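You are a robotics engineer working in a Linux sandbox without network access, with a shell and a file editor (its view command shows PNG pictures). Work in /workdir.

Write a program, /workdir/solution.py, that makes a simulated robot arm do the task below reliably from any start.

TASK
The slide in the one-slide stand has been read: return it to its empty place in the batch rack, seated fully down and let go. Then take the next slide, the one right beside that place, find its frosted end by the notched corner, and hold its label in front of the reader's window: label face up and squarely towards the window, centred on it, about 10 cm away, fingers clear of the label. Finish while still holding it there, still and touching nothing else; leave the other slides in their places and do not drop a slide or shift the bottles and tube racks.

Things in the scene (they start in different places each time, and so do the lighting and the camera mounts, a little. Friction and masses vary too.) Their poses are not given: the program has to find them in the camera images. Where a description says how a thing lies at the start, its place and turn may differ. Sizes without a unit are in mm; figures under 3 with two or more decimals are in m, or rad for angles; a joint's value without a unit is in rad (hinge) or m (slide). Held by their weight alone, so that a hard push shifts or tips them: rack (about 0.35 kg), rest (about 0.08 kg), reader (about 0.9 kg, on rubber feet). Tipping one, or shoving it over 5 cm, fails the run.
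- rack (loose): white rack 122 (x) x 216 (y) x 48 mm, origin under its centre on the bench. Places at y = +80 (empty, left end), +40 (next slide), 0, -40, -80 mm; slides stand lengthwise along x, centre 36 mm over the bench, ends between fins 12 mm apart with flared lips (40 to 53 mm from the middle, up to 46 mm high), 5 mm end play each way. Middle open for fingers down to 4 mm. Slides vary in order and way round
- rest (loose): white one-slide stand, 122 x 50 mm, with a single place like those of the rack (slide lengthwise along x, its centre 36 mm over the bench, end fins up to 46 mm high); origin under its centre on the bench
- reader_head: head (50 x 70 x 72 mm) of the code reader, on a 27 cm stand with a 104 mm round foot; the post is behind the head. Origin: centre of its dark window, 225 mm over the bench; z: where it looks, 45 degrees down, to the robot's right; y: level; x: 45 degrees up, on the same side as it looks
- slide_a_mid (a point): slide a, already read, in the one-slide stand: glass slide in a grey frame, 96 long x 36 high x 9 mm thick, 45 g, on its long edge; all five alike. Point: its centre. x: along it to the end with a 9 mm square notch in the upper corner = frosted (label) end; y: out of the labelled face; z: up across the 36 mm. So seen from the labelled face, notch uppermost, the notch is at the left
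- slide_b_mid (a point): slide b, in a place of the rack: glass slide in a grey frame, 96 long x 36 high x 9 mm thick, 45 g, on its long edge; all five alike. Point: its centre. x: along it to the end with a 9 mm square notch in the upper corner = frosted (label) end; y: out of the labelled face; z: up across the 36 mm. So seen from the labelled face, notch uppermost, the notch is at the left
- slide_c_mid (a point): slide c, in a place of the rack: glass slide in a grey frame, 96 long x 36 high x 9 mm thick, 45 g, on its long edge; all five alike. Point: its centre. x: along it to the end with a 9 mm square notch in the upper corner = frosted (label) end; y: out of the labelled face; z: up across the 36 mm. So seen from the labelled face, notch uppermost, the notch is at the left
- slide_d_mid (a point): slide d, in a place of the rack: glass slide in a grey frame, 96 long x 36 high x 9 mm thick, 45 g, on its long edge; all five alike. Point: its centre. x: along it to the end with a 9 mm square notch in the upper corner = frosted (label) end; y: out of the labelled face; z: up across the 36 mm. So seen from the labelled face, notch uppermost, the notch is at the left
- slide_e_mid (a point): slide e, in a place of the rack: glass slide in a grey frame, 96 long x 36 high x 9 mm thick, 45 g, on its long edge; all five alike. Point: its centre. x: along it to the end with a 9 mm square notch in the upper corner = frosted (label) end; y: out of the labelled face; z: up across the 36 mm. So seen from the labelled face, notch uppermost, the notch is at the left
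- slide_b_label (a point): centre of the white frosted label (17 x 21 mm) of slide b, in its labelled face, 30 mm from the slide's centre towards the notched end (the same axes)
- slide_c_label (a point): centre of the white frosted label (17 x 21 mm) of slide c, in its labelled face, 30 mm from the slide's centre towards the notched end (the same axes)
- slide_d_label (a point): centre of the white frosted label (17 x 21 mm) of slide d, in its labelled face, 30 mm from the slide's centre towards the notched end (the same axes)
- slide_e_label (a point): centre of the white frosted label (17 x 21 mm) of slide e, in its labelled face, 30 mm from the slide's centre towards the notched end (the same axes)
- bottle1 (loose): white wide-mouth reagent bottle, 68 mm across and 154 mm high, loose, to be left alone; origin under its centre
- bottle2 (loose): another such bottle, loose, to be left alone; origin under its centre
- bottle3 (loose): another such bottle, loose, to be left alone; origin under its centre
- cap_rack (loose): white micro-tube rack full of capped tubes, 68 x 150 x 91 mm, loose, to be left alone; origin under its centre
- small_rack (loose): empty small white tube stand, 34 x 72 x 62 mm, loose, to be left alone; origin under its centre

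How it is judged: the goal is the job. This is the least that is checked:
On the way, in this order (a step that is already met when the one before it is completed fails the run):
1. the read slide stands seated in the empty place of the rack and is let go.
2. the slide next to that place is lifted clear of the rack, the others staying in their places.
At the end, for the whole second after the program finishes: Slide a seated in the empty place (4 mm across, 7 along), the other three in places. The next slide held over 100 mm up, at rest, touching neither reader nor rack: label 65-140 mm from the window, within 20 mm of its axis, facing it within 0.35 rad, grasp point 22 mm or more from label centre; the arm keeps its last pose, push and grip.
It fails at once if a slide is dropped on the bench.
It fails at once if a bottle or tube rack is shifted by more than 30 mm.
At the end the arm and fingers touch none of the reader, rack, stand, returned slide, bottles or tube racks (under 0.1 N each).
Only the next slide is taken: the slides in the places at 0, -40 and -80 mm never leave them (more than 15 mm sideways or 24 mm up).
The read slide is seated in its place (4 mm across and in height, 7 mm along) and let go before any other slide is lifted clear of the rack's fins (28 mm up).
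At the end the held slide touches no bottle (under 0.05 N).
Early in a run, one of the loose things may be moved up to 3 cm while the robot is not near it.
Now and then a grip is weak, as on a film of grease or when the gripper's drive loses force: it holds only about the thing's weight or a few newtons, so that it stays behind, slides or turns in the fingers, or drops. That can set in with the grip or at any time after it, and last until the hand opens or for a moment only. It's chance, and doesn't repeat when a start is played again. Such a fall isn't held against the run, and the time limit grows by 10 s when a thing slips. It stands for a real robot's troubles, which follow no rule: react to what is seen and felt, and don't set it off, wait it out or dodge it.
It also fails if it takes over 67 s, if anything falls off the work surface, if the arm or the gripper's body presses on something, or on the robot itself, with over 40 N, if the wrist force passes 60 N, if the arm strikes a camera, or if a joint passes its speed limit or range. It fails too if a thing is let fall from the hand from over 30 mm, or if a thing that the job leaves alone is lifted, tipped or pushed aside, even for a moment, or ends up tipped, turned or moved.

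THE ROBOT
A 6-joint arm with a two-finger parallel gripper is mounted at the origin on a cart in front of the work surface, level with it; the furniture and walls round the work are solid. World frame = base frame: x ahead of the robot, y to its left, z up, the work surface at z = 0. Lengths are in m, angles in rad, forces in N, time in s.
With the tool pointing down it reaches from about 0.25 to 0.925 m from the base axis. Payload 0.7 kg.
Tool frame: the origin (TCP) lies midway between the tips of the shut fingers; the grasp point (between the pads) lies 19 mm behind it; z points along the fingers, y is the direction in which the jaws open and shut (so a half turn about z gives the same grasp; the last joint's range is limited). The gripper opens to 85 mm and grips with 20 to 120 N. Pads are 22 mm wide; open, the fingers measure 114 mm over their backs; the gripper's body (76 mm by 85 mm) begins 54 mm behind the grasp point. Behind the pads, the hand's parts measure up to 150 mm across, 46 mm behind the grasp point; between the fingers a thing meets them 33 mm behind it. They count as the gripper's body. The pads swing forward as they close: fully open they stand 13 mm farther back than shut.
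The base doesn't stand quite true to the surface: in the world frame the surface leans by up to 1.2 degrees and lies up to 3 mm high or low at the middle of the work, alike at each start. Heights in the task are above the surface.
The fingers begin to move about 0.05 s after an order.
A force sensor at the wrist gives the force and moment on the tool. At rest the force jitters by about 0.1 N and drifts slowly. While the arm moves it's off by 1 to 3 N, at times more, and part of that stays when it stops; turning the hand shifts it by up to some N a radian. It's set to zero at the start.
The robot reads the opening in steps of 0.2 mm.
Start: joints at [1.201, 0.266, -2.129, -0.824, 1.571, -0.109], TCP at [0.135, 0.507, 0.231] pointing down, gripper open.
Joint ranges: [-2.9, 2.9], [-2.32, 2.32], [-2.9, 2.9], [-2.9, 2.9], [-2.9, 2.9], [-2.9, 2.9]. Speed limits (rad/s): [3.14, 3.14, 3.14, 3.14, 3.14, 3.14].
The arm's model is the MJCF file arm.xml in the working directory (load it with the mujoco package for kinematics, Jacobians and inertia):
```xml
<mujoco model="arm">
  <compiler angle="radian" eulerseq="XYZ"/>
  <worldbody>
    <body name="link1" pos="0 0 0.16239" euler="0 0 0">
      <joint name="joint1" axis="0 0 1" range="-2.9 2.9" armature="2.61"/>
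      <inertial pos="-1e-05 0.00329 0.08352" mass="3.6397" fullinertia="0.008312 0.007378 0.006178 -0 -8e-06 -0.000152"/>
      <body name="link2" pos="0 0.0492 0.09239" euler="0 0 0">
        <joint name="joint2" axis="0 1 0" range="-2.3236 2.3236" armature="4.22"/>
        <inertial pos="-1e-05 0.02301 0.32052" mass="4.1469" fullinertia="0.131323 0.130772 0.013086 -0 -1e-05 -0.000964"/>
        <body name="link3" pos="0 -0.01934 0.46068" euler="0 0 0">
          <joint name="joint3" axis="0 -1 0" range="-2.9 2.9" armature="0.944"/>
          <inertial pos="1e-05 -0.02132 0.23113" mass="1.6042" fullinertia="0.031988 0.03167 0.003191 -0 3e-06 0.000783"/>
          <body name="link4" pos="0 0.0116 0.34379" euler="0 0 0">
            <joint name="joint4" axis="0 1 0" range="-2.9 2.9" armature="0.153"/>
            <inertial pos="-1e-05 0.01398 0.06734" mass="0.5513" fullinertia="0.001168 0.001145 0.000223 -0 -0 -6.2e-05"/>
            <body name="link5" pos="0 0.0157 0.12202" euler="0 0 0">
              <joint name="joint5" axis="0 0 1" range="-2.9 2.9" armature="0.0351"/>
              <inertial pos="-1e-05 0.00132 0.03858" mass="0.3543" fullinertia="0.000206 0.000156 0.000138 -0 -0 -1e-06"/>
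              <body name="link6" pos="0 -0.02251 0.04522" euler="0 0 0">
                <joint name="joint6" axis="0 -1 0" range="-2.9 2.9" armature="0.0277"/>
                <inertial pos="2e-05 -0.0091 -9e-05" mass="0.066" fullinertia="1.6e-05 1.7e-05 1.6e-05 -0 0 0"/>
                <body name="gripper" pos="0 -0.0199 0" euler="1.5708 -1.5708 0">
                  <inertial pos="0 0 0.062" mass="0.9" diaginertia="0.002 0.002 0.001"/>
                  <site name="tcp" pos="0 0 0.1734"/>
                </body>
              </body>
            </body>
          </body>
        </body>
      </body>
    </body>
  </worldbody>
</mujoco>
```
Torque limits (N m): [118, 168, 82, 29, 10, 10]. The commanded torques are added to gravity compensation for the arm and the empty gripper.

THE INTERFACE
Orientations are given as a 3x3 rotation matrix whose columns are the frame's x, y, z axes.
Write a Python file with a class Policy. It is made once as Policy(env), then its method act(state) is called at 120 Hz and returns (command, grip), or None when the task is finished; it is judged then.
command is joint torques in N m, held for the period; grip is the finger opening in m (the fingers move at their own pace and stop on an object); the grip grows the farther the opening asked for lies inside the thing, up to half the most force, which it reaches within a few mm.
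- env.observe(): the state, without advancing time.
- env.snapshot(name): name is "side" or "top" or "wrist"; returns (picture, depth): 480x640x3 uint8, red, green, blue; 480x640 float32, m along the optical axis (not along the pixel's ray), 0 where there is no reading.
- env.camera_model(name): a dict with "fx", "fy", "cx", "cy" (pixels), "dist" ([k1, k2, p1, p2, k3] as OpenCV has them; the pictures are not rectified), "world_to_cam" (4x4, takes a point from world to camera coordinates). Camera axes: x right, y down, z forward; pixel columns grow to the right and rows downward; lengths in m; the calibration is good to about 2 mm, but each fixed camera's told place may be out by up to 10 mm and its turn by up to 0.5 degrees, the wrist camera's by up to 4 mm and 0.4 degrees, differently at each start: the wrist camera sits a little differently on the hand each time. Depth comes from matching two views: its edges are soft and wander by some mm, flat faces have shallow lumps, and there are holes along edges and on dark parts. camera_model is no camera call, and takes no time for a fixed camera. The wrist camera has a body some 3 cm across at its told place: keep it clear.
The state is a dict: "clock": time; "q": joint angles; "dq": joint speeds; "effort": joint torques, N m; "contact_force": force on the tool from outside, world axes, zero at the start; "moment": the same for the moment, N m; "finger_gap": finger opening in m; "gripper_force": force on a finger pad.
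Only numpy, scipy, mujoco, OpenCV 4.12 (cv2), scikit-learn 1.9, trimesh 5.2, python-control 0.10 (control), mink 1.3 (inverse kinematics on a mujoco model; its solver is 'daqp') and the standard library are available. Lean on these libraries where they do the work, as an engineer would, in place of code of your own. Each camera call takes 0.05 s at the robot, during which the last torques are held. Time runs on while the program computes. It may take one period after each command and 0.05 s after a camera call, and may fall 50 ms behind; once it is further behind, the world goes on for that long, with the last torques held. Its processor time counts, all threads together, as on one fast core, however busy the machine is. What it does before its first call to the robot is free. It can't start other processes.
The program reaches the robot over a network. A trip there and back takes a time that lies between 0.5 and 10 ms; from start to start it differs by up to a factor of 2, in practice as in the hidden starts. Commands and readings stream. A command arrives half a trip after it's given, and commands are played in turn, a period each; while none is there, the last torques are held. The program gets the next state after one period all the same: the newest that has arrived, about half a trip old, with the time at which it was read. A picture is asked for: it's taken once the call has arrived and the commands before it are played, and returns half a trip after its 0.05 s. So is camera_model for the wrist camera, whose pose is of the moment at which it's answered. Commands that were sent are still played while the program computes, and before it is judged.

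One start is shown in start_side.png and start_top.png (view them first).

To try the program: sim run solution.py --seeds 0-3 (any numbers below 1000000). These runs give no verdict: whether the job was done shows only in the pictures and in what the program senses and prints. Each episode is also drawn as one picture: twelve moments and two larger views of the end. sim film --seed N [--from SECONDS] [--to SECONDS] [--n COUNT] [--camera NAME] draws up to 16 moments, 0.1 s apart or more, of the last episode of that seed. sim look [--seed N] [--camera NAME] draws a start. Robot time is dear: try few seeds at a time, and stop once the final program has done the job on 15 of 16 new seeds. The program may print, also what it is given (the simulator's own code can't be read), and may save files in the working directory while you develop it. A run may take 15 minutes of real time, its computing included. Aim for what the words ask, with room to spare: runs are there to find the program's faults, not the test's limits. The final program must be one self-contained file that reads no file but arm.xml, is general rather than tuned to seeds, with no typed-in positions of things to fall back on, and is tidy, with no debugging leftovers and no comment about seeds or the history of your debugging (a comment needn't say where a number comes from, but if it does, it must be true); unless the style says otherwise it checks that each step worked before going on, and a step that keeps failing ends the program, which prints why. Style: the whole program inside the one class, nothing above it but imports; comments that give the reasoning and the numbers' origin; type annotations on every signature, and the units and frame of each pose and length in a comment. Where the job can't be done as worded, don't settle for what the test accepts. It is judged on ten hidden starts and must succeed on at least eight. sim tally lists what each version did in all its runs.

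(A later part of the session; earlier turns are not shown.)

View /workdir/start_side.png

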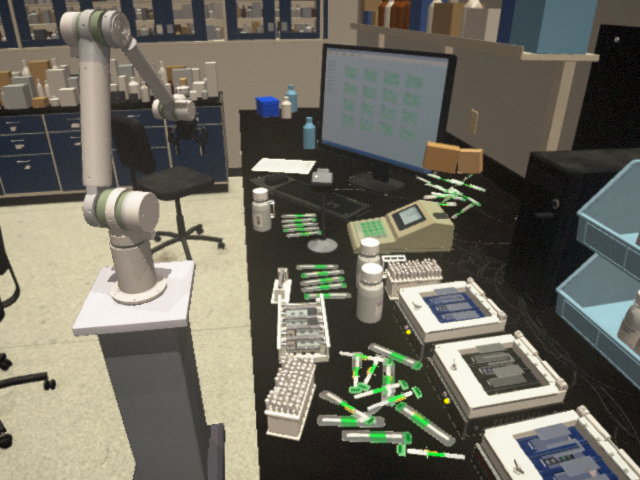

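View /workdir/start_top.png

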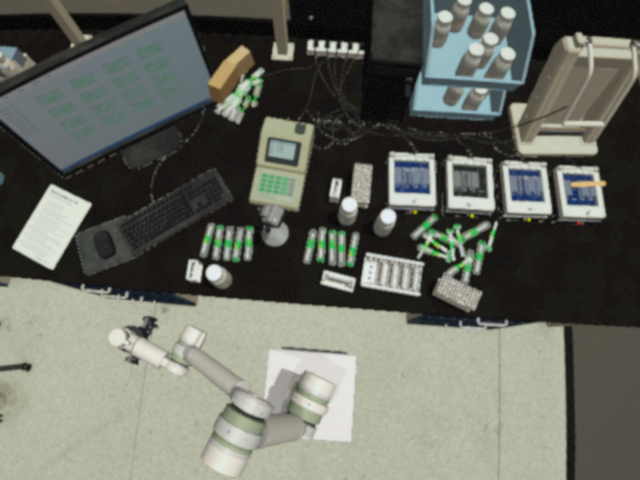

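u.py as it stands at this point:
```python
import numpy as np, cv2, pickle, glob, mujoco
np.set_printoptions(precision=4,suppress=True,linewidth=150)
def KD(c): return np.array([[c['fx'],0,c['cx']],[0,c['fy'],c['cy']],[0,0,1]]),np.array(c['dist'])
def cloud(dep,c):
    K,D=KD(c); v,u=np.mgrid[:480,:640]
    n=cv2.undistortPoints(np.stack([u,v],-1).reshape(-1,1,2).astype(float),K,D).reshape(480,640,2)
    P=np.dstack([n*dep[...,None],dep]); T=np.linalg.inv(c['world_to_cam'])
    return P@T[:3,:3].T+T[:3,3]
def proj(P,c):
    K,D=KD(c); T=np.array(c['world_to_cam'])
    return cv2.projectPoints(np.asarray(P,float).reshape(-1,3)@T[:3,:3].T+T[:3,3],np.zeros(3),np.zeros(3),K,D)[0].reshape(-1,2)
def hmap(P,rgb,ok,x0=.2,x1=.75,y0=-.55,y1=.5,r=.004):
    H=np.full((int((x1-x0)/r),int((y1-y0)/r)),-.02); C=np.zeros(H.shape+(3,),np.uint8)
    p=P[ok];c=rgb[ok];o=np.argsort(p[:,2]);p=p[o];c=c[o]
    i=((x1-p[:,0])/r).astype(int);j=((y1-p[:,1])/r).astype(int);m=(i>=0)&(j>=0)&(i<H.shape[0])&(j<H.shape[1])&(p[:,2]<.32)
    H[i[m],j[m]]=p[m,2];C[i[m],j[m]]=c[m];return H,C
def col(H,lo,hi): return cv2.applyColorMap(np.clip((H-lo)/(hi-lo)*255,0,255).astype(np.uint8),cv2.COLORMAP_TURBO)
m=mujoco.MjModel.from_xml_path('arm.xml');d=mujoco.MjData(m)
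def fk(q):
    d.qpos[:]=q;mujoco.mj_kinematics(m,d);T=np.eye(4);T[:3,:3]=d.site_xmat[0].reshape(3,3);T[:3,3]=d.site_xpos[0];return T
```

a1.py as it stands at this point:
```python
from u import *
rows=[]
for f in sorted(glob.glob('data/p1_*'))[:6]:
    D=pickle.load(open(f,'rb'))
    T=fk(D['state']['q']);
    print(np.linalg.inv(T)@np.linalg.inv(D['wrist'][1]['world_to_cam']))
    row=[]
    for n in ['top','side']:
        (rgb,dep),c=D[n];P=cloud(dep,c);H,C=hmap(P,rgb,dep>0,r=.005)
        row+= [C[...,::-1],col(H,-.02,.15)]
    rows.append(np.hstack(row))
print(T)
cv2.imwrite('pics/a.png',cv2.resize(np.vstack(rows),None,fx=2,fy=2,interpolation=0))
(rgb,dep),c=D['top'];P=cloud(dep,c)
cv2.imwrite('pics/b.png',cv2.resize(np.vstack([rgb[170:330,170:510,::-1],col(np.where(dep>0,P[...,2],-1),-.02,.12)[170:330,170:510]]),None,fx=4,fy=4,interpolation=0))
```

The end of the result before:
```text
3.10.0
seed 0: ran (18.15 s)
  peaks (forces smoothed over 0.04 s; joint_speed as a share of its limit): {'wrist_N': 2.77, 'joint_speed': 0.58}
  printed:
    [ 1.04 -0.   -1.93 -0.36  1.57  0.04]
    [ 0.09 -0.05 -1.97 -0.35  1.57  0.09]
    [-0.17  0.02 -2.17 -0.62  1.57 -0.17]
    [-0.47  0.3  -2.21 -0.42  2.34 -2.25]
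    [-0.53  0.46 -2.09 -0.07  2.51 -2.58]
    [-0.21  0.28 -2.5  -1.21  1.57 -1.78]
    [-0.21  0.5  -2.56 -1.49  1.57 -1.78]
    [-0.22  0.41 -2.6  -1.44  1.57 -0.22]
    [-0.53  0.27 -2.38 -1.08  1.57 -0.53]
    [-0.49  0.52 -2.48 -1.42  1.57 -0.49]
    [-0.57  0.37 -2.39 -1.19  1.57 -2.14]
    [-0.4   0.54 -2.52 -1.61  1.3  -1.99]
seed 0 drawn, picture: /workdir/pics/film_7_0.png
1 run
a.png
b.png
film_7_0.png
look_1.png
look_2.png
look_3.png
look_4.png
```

```bash
cd /workdir; cat > a2.py <<'E'
from u import *
import sys
S,L,top=pickle.load(open(sys.argv[1],'rb'))
ims=[];dm=[]
for (rgb,dep),c,st,st2 in S:
    P=cloud(dep,c);ims.append(rgb[...,::-1]);dm.append(col(np.where(dep>0,P[...,2],-1),-.02,.07 if len(ims)>4 else .3))
    print((np.linalg.inv(fk(st2['q']))@np.linalg.inv(c['world_to_cam']))[:3,3],st2['q']-st['q'],st['contact_force'],st['finger_gap'])
for k,(a,b) in enumerate([(1,4),(4,7),(7,10)]):
    cv2.imwrite(f'pics/v{k}.png',np.vstack([np.hstack([ims[i],dm[i]]) for i in range(a,b)]))
cv2.imwrite(f'pics/v3.png',np.vstack([np.hstack([ims[i],dm[i]]) for i in (10,0)]))
import matplotlib;matplotlib.use('Agg');import matplotlib.pyplot as plt
f,a=plt.subplots(4,1,figsize=(16,12));t=L[:,0]
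a[0].plot(t,L[:,1:7]-L[:,7:13]);a[0].legend('123456');a[1].plot(t,L[:,31:37]);a[2].plot(t,L[:,37:40]);a[3].plot(t,L[:,13:19]);plt.savefig('pics/a.png')
E
python a2.py data/p2_0.pkl
```

View /workdir/pics/v0.png

View /workdir/pics/v1.png

View /workdir/pics/v2.png

View /workdir/pics/v3.png

View /workdir/pics/a.png

```text
[ 0.0757 -0.02   -0.1426] [ 0. -0. -0. -0.  0. -0.] [-0.055  -0.047   0.0161] 0.08511600000000001
[ 0.0757 -0.02   -0.1426] [-0.     -0.      0.     -0.0004 -0.     -0.    ] [ 0.8611 -0.8924 -0.288 ] 0.08511600000000001
[ 0.0757 -0.02   -0.1426] [ 0.  0.  0. -0. -0.  0.] [-0.4056 -0.3451  1.0467] 0.08511600000000001
[ 0.0757 -0.02   -0.1426] [ 0.  0. -0. -0.  0. -0.] [-0.2873 -0.4758  1.2523] 0.08511600000000001
[ 0.0757 -0.02   -0.1426] [-0. -0. -0.  0. -0.  0.] [-0.3205  0.0208 -0.1572] 0.08511600000000001
[ 0.0757 -0.02   -0.1426] [-0.     -0.      0.      0.      0.0003 -0.    ] [-0.3088 -0.0585  0.0848] 0.030012
[ 0.0757 -0.02   -0.1426] [ 0. -0. -0.  0. -0. -0.] [ 1.0155 -1.0138 -0.188 ] 0.030012
[ 0.0757 -0.02   -0.1426] [ 0. -0.  0. -0.  0. -0.] [ 0.8156 -0.7425 -0.0569] 0.030012
[ 0.0757 -0.02   -0.1426] [-0. -0.  0.  0. -0. -0.] [ 0.6321 -1.1175  0.0861] 0.0
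[ 0.0757 -0.02   -0.1426] [ 0.  0. -0.  0. -0. -0.] [-0.3021  0.0287 -0.043 ] 0.08511600000000001
[ 0.0757 -0.02   -0.1426] [ 0. -0. -0.  0.  0. -0.] [-0.2786 -0.0791 -0.4196] 0.08511600000000001
```

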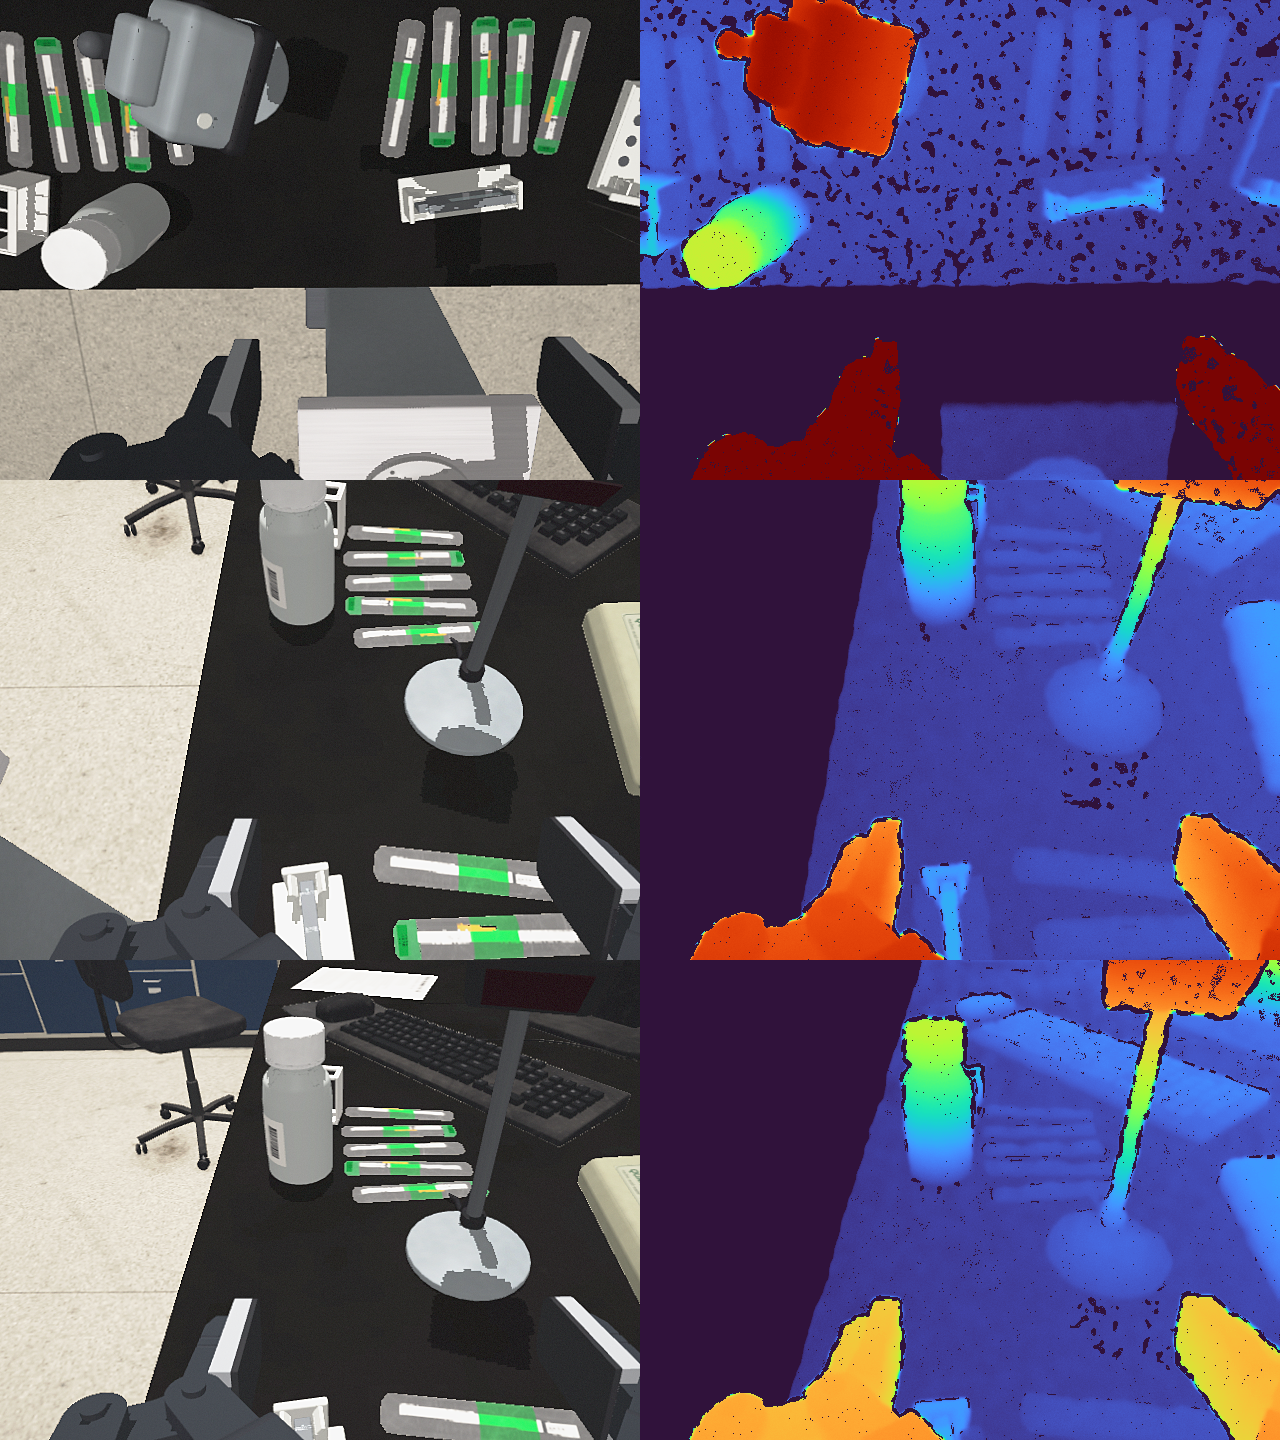

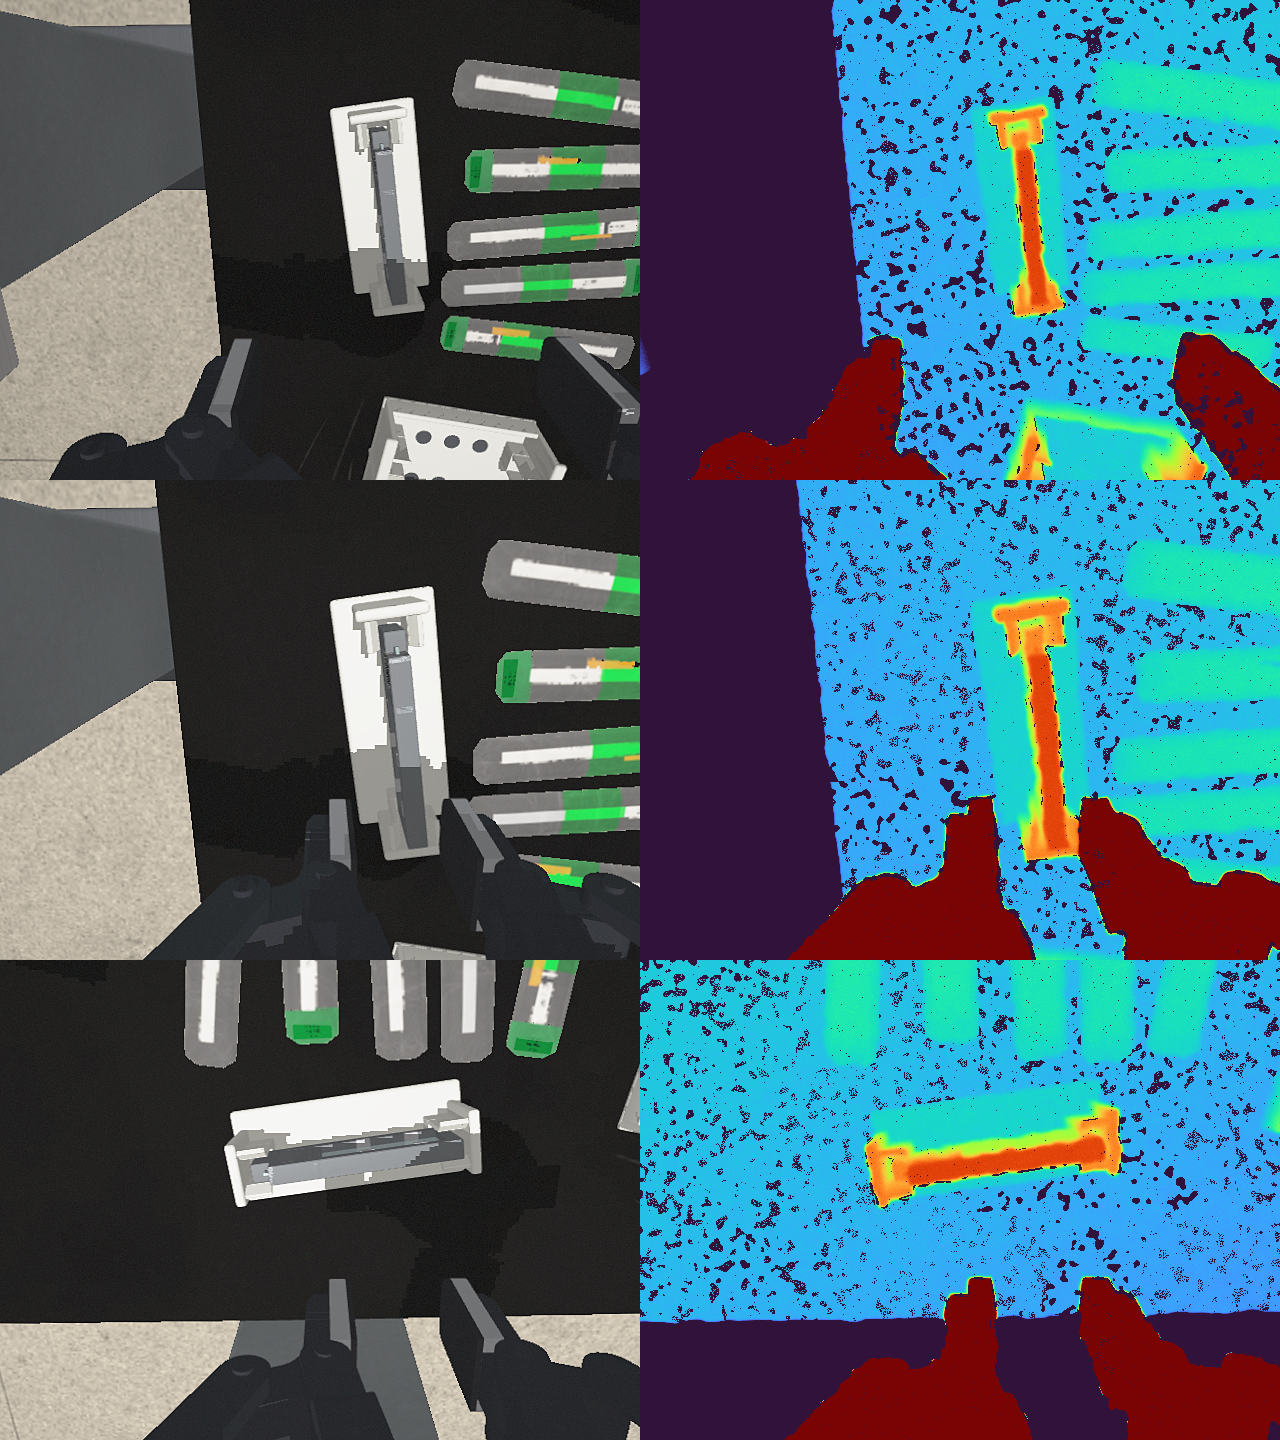

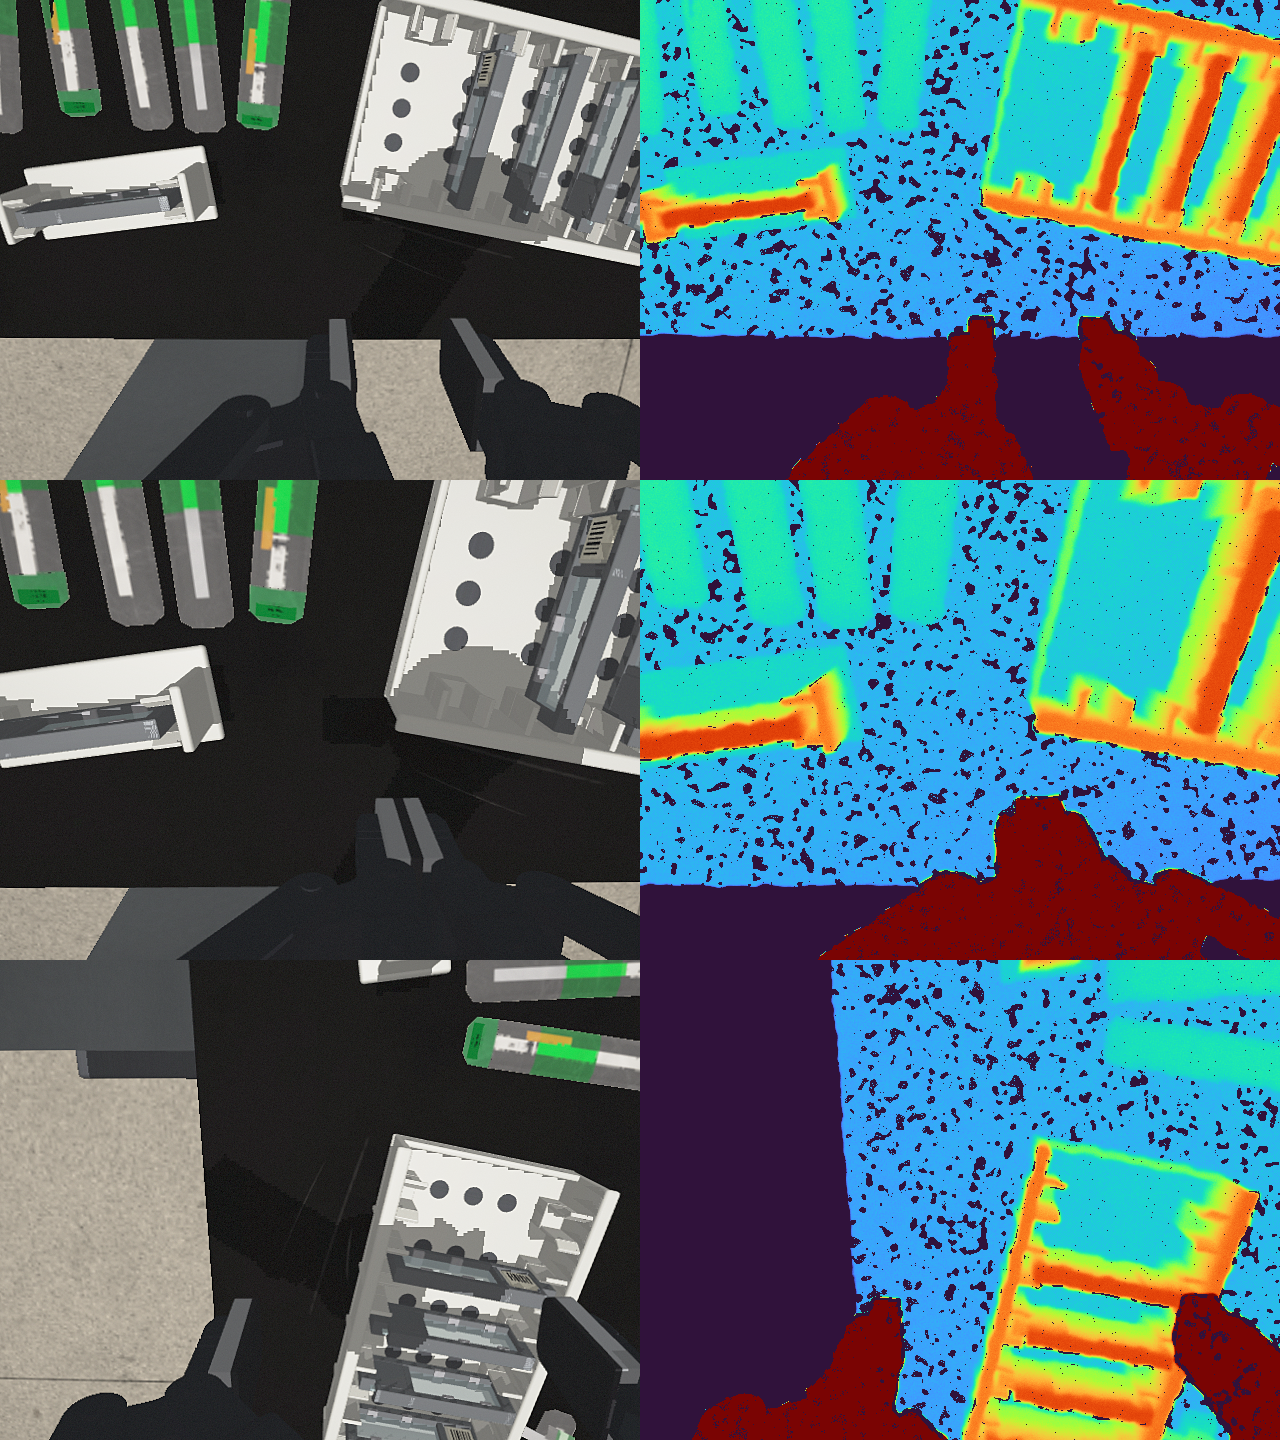

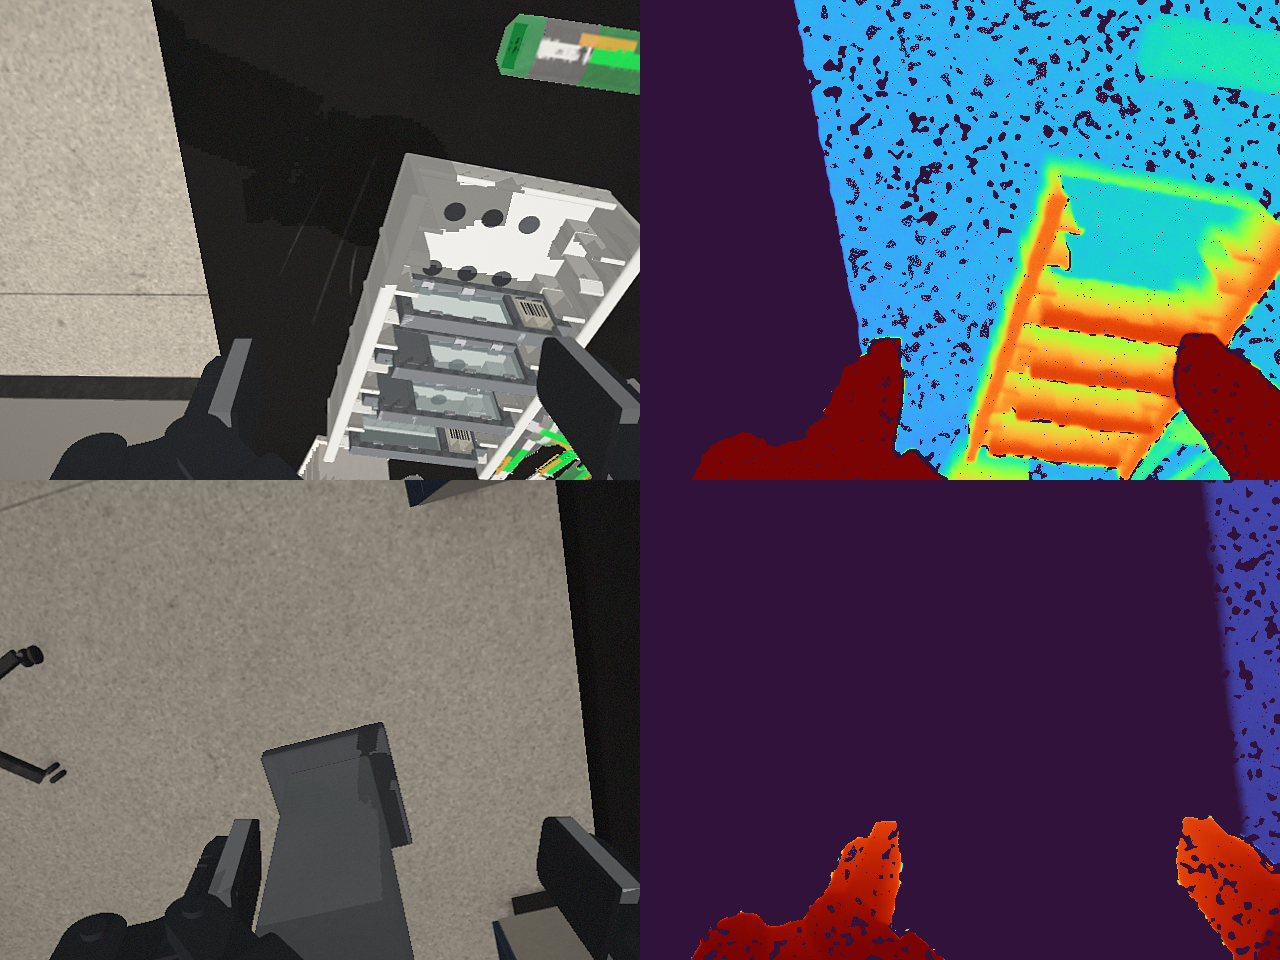

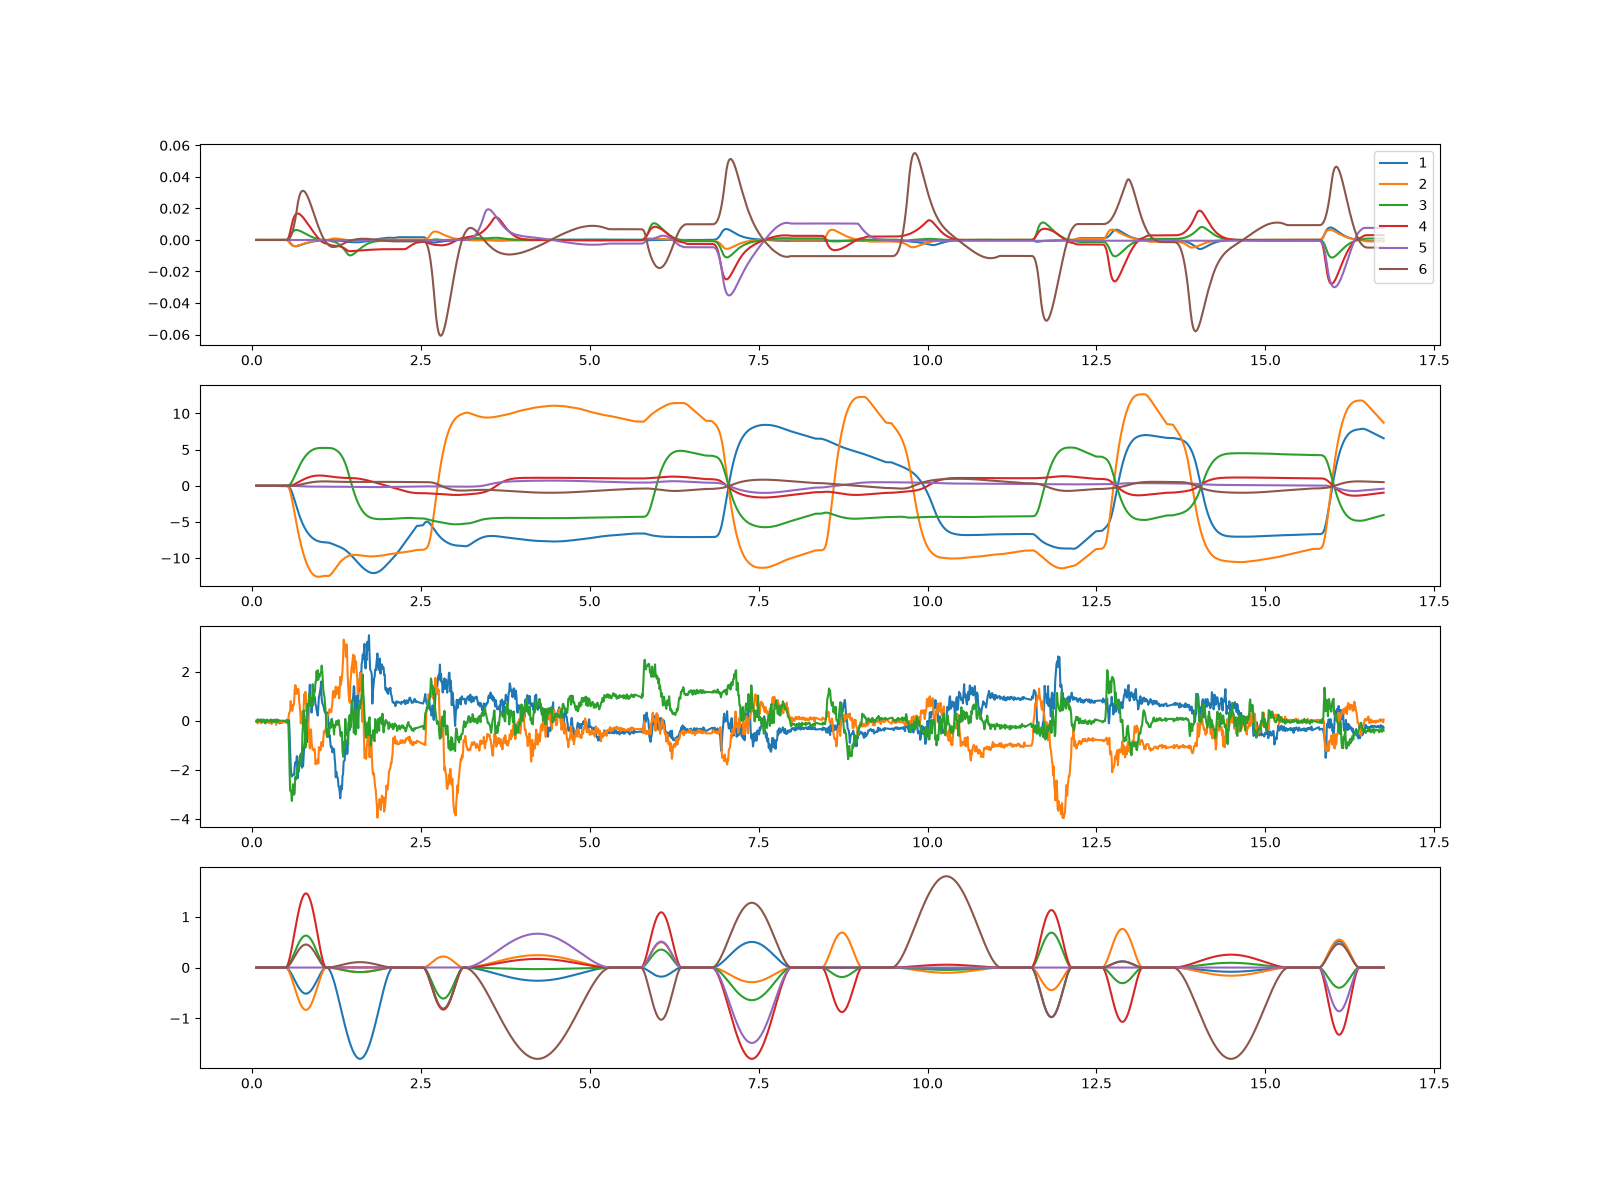

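```bash
cd /workdir; cat > a3.py <<'E'
from u import *
S,L,top=pickle.load(open('data/p2_0.pkl','rb'))
t=L[:,0];q=L[:,7:13];v=L[:,19:25];tau=L[:,25:31]
from scipy.signal import savgol_filter as sg
a=sg(v,11,3,deriv=1,delta=1/120,axis=0)
m.opt.gravity[:]=0;R=[]
for i in range(len(t)):
    d.qpos[:]=q[i];d.qvel[:]=v[i];d.qacc[:]=a[i];mujoco.mj_inverse(m,d);R.append(tau[max(i-1,0)]-d.qfrc_inverse)
R=np.array(R)
import matplotlib;matplotlib.use('Agg');import matplotlib.pyplot as plt
f,ax=plt.subplots(2,3,figsize=(16,9))
for j in range(6):
    k=np.abs(v[:,j])>.03;A=np.c_[np.sign(v[k,j]),v[k,j],np.ones(k.sum()),a[k,j]];x=np.linalg.lstsq(A,R[k,j],rcond=None)[0];print(j,x,np.std(A@x-R[k,j]));ax.flat[j].plot(v[:,j],R[:,j],'.',ms=2)
plt.savefig('pics/a.png')
print(np.unique(np.diff(t).round(4),return_counts=True))
rows=[]
for i,((rgb,dep),c,st,st2) in enumerate(S):
    P=cloud(dep,c);k=(dep>0)&(rgb.max(2)<45)&(np.abs(P[...,2])<.02)&(P[...,0]>.37)&(P[...,0]<.7)
    p=P[k]
    if len(p)<1000: continue
    for _ in range(4):
        A=np.c_[p[:,0]-.45,p[:,1]+.1,np.ones(len(p))];x=np.linalg.lstsq(A,p[:,2],rcond=None)[0];r=A@x-p[:,2];p=p[np.abs(r)<2.5*r.std()]
    print(i,x,r.std())
    P[...,2]-=x[0]*(P[...,0]-.45)+x[1]*(P[...,1]+.1)+x[2]
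    if i in(4,5,6,7,9,10):
        H,C=hmap(P,rgb,(dep>0)&(P[...,2]<.07),.34,.54,-.36,.06,.001)
        rows.append(np.hstack([C[...,::-1],col(H,0.02,.06)]))
cv2.imwrite('pics/b.png',cv2.resize(np.vstack(rows),None,fx=1.6,fy=1.6,interpolation=0))
(rgb,dep),c,st,st2=S[7];cv2.imwrite('pics/c.png',cv2.resize(rgb[:280,320:,::-1],None,fx=4,fy=4,interpolation=cv2.INTER_CUBIC))
E
python a3.py
```

View /workdir/pics/a.png

View /workdir/pics/b.png

View /workdir/pics/c.png

```text
0 [ 6.7894  3.6938 -0.0224 -0.02  ] 0.25176749576352636
1 [ 9.4118  7.0967  0.021  -0.0378] 0.39680367533627936
2 [ 4.3259  2.4083 -0.0001 -0.0027] 0.1460589674667419
3 [ 1.0565  0.3525 -0.0076 -0.0007] 0.028590814574024303
4 [0.4894 0.3939 0.0011 0.0017] 0.00986569429745002
5 [ 0.5218  0.2864 -0.0002  0.0018] 0.007784988591832177
(array([0.0083, 0.0084, 0.0834, 0.0916, 0.0917]), array([1259,  634,    1,    7,    2]))
1 [0.0186 0.0108 0.0012] 0.0010003047137440216
2 [ 0.0179  0.0055 -0.0009] 0.0008098348414890546
3 [ 0.0199  0.005  -0.0016] 0.0008793722608908826
4 [0.0134 0.005  0.0016] 0.0007155575934965096
5 [0.0132 0.0051 0.0015] 0.0006640498252146745
6 [0.0184 0.0108 0.0014] 0.000677903822133876
7 [0.0187 0.0109 0.0024] 0.0007536604804492148
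8 [0.0187 0.0109 0.0021] 0.0006543080320002883
9 [0.0127 0.005  0.0015] 0.0006928414075961212
10 [0.0124 0.0049 0.0022] 0.0006662148284688582
```

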